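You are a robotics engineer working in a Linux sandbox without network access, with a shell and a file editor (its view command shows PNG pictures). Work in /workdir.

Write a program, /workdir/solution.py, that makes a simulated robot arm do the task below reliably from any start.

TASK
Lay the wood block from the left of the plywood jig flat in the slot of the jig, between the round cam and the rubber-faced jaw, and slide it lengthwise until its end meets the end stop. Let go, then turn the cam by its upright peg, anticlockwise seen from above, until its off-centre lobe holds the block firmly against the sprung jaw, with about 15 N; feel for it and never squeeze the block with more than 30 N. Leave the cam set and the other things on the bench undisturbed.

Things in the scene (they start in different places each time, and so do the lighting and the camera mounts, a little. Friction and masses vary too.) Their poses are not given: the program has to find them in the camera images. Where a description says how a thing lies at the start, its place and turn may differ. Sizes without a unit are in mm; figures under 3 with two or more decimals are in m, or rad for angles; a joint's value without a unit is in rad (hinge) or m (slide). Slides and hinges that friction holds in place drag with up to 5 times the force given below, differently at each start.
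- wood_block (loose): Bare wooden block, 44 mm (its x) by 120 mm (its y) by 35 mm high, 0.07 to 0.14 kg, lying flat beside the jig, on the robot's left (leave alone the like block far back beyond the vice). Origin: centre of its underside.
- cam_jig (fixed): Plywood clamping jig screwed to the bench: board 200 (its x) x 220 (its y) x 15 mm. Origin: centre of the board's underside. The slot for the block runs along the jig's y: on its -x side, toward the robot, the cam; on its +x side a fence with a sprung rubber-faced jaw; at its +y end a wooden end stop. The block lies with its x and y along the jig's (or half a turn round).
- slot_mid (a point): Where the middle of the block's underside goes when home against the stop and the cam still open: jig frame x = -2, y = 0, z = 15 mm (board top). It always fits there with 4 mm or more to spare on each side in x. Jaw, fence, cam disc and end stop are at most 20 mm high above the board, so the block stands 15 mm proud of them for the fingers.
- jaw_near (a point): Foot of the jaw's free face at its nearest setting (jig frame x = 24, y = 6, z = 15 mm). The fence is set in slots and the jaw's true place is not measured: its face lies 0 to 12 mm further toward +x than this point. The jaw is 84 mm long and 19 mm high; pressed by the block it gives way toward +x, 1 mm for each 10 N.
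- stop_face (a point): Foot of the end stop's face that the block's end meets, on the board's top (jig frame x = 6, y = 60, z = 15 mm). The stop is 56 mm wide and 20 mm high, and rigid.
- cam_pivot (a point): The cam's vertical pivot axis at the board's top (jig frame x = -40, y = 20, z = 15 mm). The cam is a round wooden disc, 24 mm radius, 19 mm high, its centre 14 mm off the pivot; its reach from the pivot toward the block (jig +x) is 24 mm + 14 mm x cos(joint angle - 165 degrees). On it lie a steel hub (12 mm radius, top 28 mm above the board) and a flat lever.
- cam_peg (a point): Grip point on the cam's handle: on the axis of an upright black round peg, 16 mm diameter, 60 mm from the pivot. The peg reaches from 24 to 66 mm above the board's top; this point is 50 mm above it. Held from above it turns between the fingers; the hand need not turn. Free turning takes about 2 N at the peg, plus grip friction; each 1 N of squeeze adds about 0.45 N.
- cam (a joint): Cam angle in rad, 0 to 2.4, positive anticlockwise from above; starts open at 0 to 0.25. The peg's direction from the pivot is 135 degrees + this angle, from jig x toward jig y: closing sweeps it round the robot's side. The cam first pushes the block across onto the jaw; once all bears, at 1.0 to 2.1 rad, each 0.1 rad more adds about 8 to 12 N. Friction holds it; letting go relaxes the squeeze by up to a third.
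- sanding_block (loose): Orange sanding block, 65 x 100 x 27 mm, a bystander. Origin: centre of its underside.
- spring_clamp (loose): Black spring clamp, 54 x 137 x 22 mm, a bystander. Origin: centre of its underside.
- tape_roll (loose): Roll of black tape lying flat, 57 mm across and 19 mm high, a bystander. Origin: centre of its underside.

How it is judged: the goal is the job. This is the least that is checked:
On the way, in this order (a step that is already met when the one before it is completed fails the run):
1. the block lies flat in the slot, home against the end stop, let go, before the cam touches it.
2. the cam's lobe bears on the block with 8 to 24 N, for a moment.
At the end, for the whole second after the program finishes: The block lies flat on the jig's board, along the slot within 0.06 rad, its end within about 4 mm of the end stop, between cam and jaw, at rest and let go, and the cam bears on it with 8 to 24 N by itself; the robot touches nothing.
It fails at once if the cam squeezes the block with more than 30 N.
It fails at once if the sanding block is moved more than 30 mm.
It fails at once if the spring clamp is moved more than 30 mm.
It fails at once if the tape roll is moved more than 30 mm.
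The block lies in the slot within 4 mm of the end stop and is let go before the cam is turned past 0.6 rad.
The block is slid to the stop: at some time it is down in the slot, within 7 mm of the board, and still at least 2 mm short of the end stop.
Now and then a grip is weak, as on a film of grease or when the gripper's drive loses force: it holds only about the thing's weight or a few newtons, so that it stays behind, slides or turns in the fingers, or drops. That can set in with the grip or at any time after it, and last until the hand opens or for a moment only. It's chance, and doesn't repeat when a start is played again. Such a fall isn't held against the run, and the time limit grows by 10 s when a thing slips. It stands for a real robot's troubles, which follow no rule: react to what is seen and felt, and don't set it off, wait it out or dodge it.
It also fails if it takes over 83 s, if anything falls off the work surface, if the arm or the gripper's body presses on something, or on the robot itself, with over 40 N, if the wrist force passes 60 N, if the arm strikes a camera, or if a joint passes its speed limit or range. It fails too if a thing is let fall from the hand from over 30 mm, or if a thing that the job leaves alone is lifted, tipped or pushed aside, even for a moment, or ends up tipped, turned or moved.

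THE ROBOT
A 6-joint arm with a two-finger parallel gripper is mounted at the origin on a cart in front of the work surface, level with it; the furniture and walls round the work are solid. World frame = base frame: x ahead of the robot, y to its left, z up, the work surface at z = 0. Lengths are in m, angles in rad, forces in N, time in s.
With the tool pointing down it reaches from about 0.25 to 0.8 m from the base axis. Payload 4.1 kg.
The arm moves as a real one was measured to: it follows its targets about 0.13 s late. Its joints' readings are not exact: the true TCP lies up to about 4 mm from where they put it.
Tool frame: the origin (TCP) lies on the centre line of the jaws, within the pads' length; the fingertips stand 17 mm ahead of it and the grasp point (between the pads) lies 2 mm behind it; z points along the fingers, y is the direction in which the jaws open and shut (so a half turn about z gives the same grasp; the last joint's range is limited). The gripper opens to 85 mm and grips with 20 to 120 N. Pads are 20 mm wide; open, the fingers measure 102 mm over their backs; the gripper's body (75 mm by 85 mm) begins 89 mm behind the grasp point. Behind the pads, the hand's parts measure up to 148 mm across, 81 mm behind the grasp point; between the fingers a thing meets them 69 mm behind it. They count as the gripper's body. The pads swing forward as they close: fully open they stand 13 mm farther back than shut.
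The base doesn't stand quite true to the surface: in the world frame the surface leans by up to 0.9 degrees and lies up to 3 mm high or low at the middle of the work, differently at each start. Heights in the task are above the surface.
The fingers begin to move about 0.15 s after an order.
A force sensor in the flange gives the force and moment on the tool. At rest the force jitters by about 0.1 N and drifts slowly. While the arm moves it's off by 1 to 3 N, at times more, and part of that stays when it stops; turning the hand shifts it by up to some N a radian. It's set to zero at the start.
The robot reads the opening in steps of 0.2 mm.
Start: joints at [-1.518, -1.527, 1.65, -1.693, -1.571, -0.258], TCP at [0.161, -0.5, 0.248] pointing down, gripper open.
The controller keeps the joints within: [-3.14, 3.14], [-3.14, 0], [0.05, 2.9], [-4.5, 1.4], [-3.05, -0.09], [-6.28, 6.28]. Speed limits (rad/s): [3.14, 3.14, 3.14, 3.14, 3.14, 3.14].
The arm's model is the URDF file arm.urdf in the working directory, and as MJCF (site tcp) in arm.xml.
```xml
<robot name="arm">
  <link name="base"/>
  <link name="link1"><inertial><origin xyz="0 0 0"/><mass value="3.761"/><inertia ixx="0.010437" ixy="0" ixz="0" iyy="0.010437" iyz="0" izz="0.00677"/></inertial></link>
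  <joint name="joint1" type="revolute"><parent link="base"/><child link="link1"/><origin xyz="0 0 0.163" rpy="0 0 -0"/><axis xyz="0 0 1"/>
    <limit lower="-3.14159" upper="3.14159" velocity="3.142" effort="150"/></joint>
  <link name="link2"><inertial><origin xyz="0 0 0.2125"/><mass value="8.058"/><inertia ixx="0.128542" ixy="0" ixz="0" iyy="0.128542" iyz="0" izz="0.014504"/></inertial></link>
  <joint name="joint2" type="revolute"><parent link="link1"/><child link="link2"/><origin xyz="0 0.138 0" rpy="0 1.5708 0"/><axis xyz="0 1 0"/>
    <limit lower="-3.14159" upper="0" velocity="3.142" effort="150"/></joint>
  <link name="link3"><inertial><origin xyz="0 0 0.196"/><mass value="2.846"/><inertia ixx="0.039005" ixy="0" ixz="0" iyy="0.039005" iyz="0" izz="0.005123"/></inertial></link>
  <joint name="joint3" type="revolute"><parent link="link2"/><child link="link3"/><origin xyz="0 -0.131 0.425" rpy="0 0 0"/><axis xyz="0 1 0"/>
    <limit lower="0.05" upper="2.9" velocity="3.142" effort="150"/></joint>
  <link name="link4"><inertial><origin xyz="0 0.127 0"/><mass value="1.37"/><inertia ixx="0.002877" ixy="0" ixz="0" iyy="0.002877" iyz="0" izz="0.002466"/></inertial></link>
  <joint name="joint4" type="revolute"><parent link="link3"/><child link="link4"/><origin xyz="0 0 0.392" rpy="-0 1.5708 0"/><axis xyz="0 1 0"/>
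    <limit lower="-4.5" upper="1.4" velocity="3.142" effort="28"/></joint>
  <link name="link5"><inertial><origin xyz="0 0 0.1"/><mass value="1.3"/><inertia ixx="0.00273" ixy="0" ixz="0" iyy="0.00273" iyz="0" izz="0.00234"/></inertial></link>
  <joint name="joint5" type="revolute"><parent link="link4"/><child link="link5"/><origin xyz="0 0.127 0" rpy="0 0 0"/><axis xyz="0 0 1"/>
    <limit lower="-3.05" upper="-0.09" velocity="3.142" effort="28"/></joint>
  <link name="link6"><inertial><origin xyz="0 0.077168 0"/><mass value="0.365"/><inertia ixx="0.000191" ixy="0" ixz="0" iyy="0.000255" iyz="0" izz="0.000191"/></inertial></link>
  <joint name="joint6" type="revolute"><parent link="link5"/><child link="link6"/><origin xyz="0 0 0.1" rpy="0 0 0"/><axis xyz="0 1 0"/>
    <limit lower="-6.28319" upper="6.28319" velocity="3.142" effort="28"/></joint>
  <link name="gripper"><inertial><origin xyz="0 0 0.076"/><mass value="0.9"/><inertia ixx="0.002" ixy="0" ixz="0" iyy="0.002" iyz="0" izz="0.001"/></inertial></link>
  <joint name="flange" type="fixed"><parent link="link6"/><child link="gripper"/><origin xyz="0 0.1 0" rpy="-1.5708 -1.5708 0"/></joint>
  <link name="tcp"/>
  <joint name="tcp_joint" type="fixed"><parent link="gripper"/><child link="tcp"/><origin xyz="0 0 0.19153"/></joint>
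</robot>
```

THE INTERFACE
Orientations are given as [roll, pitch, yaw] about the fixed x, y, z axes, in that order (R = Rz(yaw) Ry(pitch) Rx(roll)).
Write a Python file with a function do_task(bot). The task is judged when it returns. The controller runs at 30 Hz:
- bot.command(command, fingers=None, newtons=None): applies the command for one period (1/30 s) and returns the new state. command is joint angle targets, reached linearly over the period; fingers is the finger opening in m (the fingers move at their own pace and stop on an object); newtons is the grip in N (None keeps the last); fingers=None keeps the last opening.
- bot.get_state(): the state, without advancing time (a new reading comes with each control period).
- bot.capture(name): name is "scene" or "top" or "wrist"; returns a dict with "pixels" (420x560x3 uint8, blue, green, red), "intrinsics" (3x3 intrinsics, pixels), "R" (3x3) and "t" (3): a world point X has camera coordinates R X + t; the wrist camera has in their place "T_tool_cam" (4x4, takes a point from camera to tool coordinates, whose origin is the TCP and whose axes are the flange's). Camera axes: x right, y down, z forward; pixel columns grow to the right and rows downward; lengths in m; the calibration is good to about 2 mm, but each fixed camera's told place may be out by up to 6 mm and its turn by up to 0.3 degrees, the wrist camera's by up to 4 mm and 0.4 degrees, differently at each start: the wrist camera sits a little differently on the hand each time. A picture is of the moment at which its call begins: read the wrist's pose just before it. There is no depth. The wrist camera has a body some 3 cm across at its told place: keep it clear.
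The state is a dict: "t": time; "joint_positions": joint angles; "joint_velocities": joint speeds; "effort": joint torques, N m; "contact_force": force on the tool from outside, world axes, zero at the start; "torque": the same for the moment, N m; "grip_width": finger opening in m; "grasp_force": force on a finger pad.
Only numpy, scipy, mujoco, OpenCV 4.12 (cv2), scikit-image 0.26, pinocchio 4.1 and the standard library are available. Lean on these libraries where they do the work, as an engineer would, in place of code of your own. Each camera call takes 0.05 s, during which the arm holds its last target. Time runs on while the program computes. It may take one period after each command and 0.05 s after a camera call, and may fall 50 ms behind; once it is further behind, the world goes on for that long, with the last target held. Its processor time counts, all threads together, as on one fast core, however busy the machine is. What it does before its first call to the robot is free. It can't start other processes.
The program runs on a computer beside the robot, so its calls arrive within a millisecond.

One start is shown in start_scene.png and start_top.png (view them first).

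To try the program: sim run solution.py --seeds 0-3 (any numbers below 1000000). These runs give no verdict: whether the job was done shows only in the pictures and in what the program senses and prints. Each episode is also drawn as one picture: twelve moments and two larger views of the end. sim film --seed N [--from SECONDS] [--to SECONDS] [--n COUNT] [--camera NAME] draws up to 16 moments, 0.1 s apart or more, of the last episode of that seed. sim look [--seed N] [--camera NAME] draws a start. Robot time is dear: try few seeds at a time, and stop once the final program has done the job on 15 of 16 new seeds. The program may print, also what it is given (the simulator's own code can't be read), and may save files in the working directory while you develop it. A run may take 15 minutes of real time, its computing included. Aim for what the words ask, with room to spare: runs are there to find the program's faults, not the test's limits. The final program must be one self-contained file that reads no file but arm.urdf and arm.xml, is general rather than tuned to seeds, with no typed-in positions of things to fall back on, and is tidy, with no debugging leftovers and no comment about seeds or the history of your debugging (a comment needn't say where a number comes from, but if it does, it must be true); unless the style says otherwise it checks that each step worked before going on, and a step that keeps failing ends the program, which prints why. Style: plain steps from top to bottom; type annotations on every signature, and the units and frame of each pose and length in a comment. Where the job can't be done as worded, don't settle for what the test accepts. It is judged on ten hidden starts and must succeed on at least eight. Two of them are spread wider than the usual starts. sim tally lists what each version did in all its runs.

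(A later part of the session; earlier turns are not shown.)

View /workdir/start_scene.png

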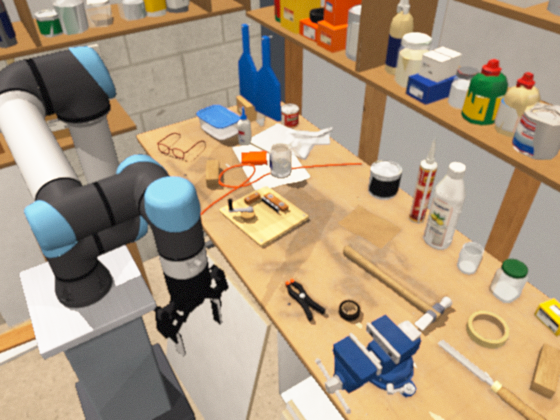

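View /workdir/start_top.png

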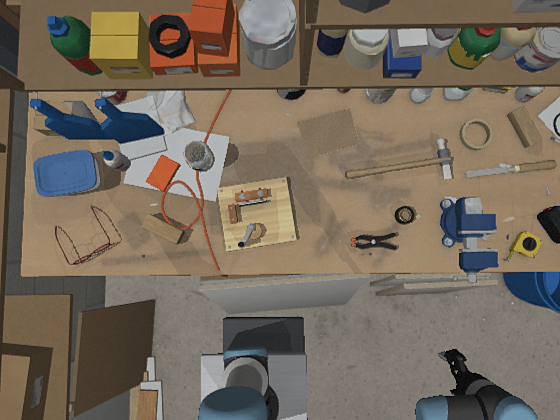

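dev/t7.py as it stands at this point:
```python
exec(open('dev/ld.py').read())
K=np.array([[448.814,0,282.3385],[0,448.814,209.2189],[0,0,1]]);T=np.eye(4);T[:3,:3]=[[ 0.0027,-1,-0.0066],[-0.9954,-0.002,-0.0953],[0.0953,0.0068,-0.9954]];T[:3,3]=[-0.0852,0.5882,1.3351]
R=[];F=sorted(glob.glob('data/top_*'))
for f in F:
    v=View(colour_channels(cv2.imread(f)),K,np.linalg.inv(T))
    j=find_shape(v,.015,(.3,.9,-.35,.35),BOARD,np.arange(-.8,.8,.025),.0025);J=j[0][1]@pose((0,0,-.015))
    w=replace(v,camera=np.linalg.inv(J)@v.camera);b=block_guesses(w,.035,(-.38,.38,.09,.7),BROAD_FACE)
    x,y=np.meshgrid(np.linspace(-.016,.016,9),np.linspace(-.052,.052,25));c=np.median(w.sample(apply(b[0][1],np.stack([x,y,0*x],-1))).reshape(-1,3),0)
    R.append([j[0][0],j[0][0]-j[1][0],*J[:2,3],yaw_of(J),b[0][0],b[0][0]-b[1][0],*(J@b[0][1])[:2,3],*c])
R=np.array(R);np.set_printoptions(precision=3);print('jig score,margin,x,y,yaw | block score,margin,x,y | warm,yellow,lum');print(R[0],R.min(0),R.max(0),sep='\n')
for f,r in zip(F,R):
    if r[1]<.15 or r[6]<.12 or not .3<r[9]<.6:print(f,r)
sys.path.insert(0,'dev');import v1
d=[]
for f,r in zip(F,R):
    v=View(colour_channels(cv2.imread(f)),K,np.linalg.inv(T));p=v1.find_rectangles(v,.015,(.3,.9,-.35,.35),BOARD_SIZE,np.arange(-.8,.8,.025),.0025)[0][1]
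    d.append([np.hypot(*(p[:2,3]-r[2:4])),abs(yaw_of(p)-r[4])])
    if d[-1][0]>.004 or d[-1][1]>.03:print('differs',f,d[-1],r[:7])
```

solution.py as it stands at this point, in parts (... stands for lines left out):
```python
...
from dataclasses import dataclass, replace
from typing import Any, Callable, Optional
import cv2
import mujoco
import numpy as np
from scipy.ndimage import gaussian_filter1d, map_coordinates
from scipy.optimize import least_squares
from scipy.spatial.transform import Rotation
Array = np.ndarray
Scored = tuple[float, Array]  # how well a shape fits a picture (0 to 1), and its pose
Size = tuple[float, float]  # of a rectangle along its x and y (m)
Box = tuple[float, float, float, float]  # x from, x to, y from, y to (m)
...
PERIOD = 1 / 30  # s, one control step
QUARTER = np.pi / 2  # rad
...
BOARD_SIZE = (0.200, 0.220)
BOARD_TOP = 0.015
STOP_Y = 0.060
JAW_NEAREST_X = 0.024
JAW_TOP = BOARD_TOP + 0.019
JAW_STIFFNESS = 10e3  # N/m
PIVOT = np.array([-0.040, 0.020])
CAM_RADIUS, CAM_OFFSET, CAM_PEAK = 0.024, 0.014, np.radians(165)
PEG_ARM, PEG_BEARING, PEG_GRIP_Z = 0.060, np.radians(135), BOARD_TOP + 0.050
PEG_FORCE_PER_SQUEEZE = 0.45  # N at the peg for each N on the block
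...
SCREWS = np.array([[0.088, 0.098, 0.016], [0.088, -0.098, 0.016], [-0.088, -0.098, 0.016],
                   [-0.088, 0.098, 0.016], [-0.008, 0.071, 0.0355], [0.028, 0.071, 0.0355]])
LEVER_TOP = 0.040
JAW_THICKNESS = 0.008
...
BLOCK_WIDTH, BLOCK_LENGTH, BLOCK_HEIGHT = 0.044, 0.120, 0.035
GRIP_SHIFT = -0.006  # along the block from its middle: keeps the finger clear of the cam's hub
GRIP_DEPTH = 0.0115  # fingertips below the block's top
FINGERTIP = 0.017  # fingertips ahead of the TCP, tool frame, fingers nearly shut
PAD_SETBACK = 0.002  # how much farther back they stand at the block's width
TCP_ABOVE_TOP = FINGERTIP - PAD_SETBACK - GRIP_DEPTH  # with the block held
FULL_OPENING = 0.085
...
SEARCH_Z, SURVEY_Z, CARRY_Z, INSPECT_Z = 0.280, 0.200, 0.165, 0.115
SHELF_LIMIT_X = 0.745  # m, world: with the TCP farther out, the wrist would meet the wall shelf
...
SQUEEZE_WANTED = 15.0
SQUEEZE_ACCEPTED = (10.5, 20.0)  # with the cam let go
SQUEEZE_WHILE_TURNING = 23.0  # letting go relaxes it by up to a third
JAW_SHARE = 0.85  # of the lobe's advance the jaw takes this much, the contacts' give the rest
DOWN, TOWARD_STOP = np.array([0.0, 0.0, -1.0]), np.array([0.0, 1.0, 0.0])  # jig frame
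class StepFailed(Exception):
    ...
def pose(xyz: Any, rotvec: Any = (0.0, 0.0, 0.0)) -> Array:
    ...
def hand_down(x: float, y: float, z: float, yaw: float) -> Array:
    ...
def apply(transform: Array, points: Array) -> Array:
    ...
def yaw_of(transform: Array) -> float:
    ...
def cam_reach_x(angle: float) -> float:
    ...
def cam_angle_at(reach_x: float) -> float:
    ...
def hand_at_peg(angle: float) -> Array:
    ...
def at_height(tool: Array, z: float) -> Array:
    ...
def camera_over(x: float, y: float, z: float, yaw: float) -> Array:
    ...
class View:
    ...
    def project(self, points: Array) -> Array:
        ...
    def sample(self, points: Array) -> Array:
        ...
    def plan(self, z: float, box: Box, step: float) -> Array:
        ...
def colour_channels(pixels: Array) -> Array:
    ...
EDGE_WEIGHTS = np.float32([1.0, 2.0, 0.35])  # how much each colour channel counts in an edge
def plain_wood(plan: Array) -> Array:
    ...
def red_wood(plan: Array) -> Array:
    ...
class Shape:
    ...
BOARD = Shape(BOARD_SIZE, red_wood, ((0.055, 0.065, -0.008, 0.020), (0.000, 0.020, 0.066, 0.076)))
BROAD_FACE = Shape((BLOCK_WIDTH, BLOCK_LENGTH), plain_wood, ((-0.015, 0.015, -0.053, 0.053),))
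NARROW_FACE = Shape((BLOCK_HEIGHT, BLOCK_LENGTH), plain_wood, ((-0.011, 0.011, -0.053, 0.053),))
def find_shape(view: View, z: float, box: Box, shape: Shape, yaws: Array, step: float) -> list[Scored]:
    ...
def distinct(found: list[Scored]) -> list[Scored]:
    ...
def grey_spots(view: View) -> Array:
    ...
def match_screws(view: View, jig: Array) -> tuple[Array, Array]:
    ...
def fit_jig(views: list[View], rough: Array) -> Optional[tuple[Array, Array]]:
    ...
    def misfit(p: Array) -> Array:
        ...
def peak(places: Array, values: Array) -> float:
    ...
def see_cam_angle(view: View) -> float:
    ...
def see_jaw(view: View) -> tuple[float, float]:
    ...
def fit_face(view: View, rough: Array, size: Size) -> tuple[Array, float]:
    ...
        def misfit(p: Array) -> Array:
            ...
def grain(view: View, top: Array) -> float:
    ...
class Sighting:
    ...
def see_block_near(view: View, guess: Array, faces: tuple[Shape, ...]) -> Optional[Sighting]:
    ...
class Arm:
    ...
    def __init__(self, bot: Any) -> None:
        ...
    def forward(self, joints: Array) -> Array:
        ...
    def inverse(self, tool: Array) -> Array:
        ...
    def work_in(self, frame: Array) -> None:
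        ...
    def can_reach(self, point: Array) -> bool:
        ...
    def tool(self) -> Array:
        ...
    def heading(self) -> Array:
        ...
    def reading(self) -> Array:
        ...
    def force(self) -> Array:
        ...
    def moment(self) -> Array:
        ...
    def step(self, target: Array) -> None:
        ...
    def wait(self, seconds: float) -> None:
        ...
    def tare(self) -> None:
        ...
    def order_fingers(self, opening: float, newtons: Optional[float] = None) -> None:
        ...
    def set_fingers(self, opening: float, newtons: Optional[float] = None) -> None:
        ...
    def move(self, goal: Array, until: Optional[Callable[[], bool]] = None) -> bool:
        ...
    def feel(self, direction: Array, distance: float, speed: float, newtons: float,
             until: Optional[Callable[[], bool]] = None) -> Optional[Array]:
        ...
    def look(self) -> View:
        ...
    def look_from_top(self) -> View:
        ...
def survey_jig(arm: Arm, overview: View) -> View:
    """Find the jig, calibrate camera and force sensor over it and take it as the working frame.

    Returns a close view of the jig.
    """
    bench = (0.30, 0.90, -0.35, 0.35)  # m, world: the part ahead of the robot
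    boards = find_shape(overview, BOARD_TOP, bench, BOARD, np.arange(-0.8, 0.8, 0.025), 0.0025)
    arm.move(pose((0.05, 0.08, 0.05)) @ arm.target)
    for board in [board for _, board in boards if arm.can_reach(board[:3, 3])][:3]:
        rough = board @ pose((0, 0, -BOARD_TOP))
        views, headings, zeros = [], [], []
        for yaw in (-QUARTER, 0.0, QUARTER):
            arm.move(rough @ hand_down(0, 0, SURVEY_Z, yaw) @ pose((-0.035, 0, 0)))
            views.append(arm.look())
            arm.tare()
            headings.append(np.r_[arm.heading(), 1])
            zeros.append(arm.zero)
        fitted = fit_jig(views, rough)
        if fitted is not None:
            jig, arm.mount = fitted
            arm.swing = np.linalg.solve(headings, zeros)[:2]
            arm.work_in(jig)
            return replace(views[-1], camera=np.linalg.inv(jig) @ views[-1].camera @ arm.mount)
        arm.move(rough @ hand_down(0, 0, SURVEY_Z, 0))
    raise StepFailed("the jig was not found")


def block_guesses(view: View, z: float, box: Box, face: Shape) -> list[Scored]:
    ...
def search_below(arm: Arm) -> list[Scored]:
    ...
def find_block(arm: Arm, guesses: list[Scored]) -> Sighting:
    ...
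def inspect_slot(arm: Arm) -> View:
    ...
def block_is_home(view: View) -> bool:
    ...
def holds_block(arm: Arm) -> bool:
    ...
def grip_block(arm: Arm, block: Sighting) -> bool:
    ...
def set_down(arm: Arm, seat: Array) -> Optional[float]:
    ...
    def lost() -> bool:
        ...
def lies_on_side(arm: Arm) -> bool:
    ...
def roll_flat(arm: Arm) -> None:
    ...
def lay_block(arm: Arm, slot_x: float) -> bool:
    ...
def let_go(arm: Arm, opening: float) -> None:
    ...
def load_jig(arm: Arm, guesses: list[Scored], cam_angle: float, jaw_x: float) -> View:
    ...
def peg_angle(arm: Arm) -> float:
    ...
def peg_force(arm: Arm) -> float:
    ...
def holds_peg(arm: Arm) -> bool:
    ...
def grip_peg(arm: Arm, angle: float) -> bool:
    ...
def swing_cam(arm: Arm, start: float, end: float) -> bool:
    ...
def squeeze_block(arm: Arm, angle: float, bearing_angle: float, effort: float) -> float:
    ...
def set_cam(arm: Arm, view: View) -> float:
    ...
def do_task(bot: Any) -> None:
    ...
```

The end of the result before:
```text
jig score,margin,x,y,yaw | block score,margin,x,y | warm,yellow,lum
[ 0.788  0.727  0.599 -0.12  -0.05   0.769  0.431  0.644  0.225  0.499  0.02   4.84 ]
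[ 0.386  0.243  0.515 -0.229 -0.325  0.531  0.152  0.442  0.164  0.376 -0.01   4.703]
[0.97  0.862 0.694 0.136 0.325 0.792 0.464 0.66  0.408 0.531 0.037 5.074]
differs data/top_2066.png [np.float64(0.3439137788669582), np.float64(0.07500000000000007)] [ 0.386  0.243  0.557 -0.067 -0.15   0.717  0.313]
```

```bash
cd /workdir; sed -i 's/bench = (0.30, 0.90, -0.35, 0.35)/bench = (0.28, 0.90, -0.48, 0.42)/' solution.py; sed -i 's/(.3,.9,-.35,.35),BOARD,/(.28,.9,-.48,.42),BOARD,/; /^sys.path.insert(0,.dev/,$d' dev/t7.py; cat >> dev/t7.py <<'E'
for k,n in((2,'jx'),(3,'jy'),(7,'bx'),(8,'by'),(5,'bs'),(0,'js')):
    o=np.argsort(R[:,k]);print(n,[(F[i][9:-4],round(float(R[i,k]),3)) for i in [*o[:3],*o[-3:]]])
E
python3 dev/t7.py
```

```text
jig score,margin,x,y,yaw | block score,margin,x,y | warm,yellow,lum
[ 0.768  0.648  0.598 -0.119 -0.05   0.766  0.425  0.645  0.225  0.499  0.02   4.84 ]
[ 0.387  0.205  0.515 -0.229 -0.3    0.534  0.161  0.441  0.164  0.377 -0.01   4.703]
[0.968 0.863 0.695 0.136 0.325 0.793 0.458 0.661 0.41  0.531 0.037 5.074]
jx [('2027', 0.515), ('2056', 0.523), ('2044', 0.524), ('2011', 0.69), ('2030', 0.694), ('2055', 0.695)]
jy [('2012', -0.229), ('2023', -0.201), ('2043', -0.184), ('2019', 0.054), ('2034', 0.097), ('2044', 0.136)]
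bx [('2034', 0.441), ('2047', 0.449), ('2009', 0.45), ('2063', 0.64), ('1002', 0.645), ('a2', 0.661)]
by [('2059', 0.164), ('2041', 0.164), ('a31', 0.171), ('a25', 0.406), ('2060', 0.408), ('2005', 0.41)]
bs [('a4', 0.534), ('a31', 0.539), ('2068', 0.543), ('2011', 0.772), ('a5', 0.772), ('a24', 0.793)]
js [('2066', 0.387), ('2039', 0.532), ('a27', 0.571), ('2027', 0.96), ('a26', 0.961), ('2058', 0.968)]
```

```bash
cd /workdir; sim run solution.py --seeds 2066,2012,2044,2055,2034,2060,2027,2011 | tee run1.txt | grep -v drawn
```

```text
seed 2066: ran (39.72 s, 0.7 s of it while the program computed)
  peaks (forces smoothed over 0.04 s; joint_speed as a share of its limit): {'wrist_N': 19.42, 'joint_speed': 0.67}
  printed:
    Felt a squeeze of 23.2 N.
    Done: the block is at the stop and the jaw shows a squeeze of 14.2 N.
seed 2012: ran (41.41 s, 0.76 s of it while the program computed)
  peaks (forces smoothed over 0.04 s; joint_speed as a share of its limit): {'wrist_N': 18.97, 'joint_speed': 0.66}
  printed:
    Felt a squeeze of 22.6 N.
    Done: the block is at the stop and the jaw shows a squeeze of 13.0 N.
seed 2044: ran (40.03 s, 0.71 s of it while the program computed)
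  peaks (forces smoothed over 0.04 s; joint_speed as a share of its limit): {'wrist_N': 24.03, 'joint_speed': 0.69}
  printed:
    Felt a squeeze of 24.2 N.
    Done: the block is at the stop and the jaw shows a squeeze of 13.4 N.
seed 2055: ran (41.63 s, 0.57 s of it while the program computed)
  peaks (forces smoothed over 0.04 s; joint_speed as a share of its limit): {'wrist_N': 18.75, 'joint_speed': 0.65}
  printed:
    Felt a squeeze of 20.2 N.
    Done: the block is at the stop and the jaw shows a squeeze of 13.0 N.
seed 2034: ran (40.39 s, 0.66 s of it while the program computed)
  peaks (forces smoothed over 0.04 s; joint_speed as a share of its limit): {'wrist_N': 15.73, 'joint_speed': 0.69}
  printed:
    Felt a squeeze of 19.8 N.
    Done: the block is at the stop and the jaw shows a squeeze of 15.7 N.
seed 2060: ran (40.63 s, 0.88 s of it while the program computed)
  peaks (forces smoothed over 0.04 s; joint_speed as a share of its limit): {'wrist_N': 22.96, 'joint_speed': 0.66}
  printed:
    Felt a squeeze of 21.6 N.
    Done: the block is at the stop and the jaw shows a squeeze of 11.8 N.
seed 2027: ran (39.01 s, 0.59 s of it while the program computed)
  peaks (forces smoothed over 0.04 s; joint_speed as a share of its limit): {'wrist_N': 14.94, 'joint_speed': 0.66}
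  printed:
    Felt a squeeze of 23.0 N.
    Done: the block is at the stop and the jaw shows a squeeze of 15.0 N.
seed 2011: ran (40.8 s, 0.85 s of it while the program computed)
  peaks (forces smoothed over 0.04 s; joint_speed as a share of its limit): {'wrist_N': 21.89, 'joint_speed': 0.66}
  printed:
    Felt a squeeze of 24.6 N.
    Done: the block is at the stop and the jaw shows a squeeze of 13.9 N.
8 run
```

```bash
cd /workdir; sim run solution.py --seeds 3000-3007 | tee run2.txt | grep -v drawn; python3 -c "
import cv2,numpy as np,re
P=re.findall(r'picture: (\S+)',open('run1.txt').read()+open('run2.txt').read());print(len(P))
c=[]
for p in P:
    i=cv2.imread(p)[675:];t=cv2.resize(np.hstack([i[:360,60:500],i[60:420,640:1080]]),None,fx=.56,fy=.56);cv2.putText(t,p[-8:-4],(5,195),0,.6,(0,255,255),2);c.append(t)
cv2.imwrite('m.png',np.vstack([np.hstack(c[i:i+4]) for i in range(0,16,4)]))"; sim tally solution.py | tail -30
```

View /workdir/m.png

```text
seed 3000: ran (38.98 s, 0.86 s of it while the program computed)
  peaks (forces smoothed over 0.04 s; joint_speed as a share of its limit): {'wrist_N': 21.81, 'joint_speed': 0.68}
  printed:
    Felt a squeeze of 24.7 N.
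    Done: the block is at the stop and the jaw shows a squeeze of 12.9 N.
seed 3001: ran (40.56 s, 0.81 s of it while the program computed)
  peaks (forces smoothed over 0.04 s; joint_speed as a share of its limit): {'wrist_N': 19.64, 'joint_speed': 0.65}
  printed:
    Felt a squeeze of 19.9 N.
    Done: the block is at the stop and the jaw shows a squeeze of 15.5 N.
seed 3002: ran (39.43 s, 0.78 s of it while the program computed)
  peaks (forces smoothed over 0.04 s; joint_speed as a share of its limit): {'wrist_N': 17.04, 'joint_speed': 0.67}
  printed:
    Felt a squeeze of 22.0 N.
    Done: the block is at the stop and the jaw shows a squeeze of 12.5 N.
seed 3003: ran (39.07 s, 0.82 s of it while the program computed)
  peaks (forces smoothed over 0.04 s; joint_speed as a share of its limit): {'wrist_N': 18.07, 'joint_speed': 0.68}
  printed:
    Felt a squeeze of 22.2 N.
    Done: the block is at the stop and the jaw shows a squeeze of 14.2 N.
seed 3004: ran (39.76 s, 0.81 s of it while the program computed)
  peaks (forces smoothed over 0.04 s; joint_speed as a share of its limit): {'wrist_N': 21.99, 'joint_speed': 0.66}
  printed:
    Felt a squeeze of 21.6 N.
    Done: the block is at the stop and the jaw shows a squeeze of 12.4 N.
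seed 3005: ran (40.48 s, 0.69 s of it while the program computed)
  peaks (forces smoothed over 0.04 s; joint_speed as a share of its limit): {'wrist_N': 21.62, 'joint_speed': 0.66}
  printed:
    Felt a squeeze of 24.4 N.
    Done: the block is at the stop and the jaw shows a squeeze of 10.9 N.
seed 3006: ran (39.56 s, 0.68 s of it while the program computed)
  peaks (forces smoothed over 0.04 s; joint_speed as a share of its limit): {'wrist_N': 17.31, 'joint_speed': 0.65}
  printed:
    Felt a squeeze of 23.1 N.
    Done: the block is at the stop and the jaw shows a squeeze of 13.2 N.
seed 3007: ran (40.3 s, 0.72 s of it while the program computed)
  peaks (forces smoothed over 0.04 s; joint_speed as a share of its limit): {'wrist_N': 24.9, 'joint_speed': 0.66}
  printed:
    Felt a squeeze of 21.4 N.
    Done: the block is at the stop and the jaw shows a squeeze of 15.9 N.
8 run
16
version 1, dev/p0.py: 1 runs, on seeds 0; peak wrist force 0 N, highest fall 0 mm, largest shift of a thing to be left alone 0 mm
version 2, dev/p1.py: 3 runs, on seeds 3-4,23; peak wrist force 1 N, highest fall 0 mm, largest shift of a thing to be left alone 0 mm
version 3, dev/rec.py: 2 runs, on seeds 3,23; peak wrist force 20 N, highest fall 47 mm, largest shift of a thing to be left alone 0 mm
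version 4, dev/rec.py: 4 runs, on seeds 4,11,20,23; peak wrist force 61 N, highest fall 0 mm, largest shift of a thing to be left alone 0 mm
version 5, dev/rec.py: 4 runs, on seeds 4,11,23,25; peak wrist force 18 N, highest fall 0 mm, largest shift of a thing to be left alone 0 mm
version 6, dev/recdrop.py: 3 runs, on seeds 4,11,25; peak wrist force 72 N, highest fall 67 mm, largest shift of a thing to be left alone 0 mm
version 7, dev/recdrop.py: 2 runs, on seeds 4,25; peak wrist force 29 N, highest fall 54 mm, largest shift of a thing to be left alone 0 mm
version 8, dev/recweak.py: 1 runs, on seeds 23; peak wrist force 20 N, highest fall 0 mm, largest shift of a thing to be left alone 0 mm
version 9, dev/recdrop.py: 1 runs, on seeds 3; peak wrist force 18 N, highest fall 21 mm, largest shift of a thing to be left alone 0 mm
version 10, solution.py: 11 runs, on seeds 1000-1010; peak wrist force 24 N, highest fall 0 mm, largest shift of a thing to be left alone 0 mm
version 11, solution.py as it stands: 16 runs, on seeds 2011-2012,2027,2034,2044,2055,2060,2066,3000-3007; peak wrist force 25 N, highest fall 0 mm, largest shift of a thing to be left alone 0 mm
```

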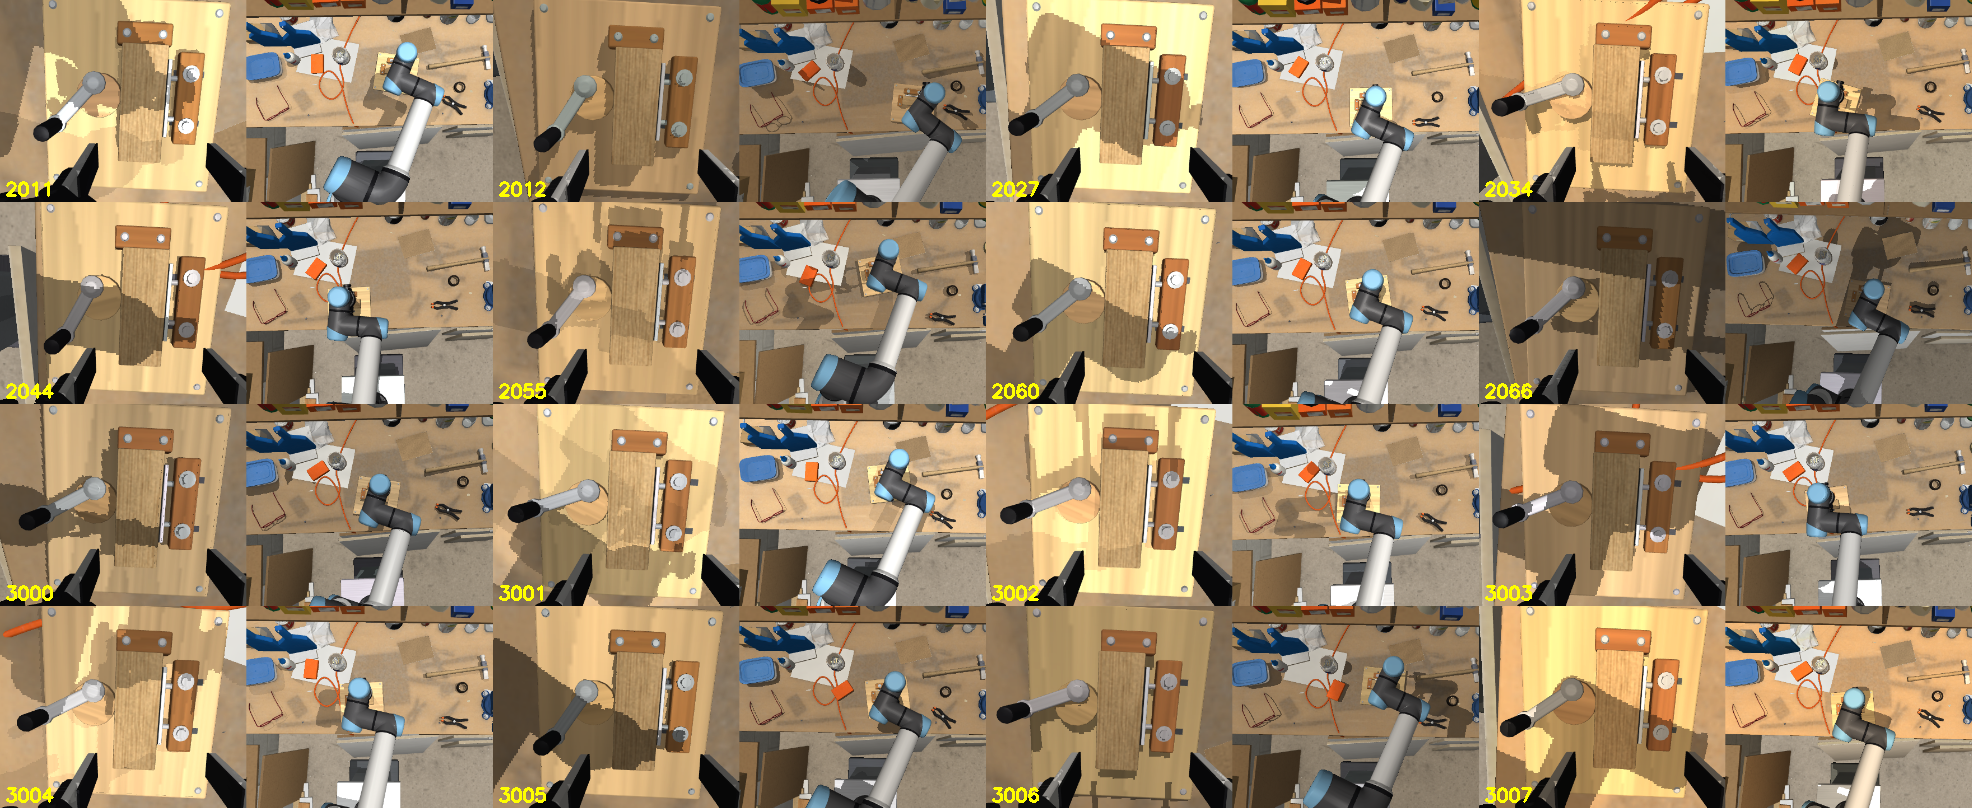

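```bash
cd /workdir; python3 -c "
exec(open('dev/ld.py').read())
np.set_printoptions(precision=3)
for f,S,I in(('drop_25',(5,6),7),('drop_4',(5,6),7),('b_70953',(5,6),7),('b_59287',(5,6),7)):
  o=pickle.load(open(f'data/{f}.pk','rb'));V=[view(o,i) for i in S]
  class F:
    target=V[0].camera
    def move(s,g):pass
    def look(s):return V.pop(0)
  g=search_below(F());b=see_block_near(view(o,I),g[0][1],(BROAD_FACE,NARROW_FACE));print(f,round(g[0][0],2),round(g[1][0],2),b.top[:3,3],b.outline)
import ast
t=ast.parse(open('solution.py').read())
print('unannotated',[n.name for n in ast.walk(t) if isinstance(n,ast.FunctionDef) and (n.returns is None or any(a.annotation is None and a.arg!='self' for a in n.args.args))])
"; grep -niE "dbg|seed|pickle|open\(" solution.py; wc -l solution.py
```

```text
drop_25 0.56 0.41 [0.044 0.138 0.054] 1.0
drop_4 0.77 0.56 [-0.041  0.093  0.064] 1.0
b_70953 0.77 0.42 [-0.105  0.419  0.035] 1.0
b_59287 0.68 0.51 [-0.    -0.011  0.052] 1.0
unannotated []
823 solution.py
```

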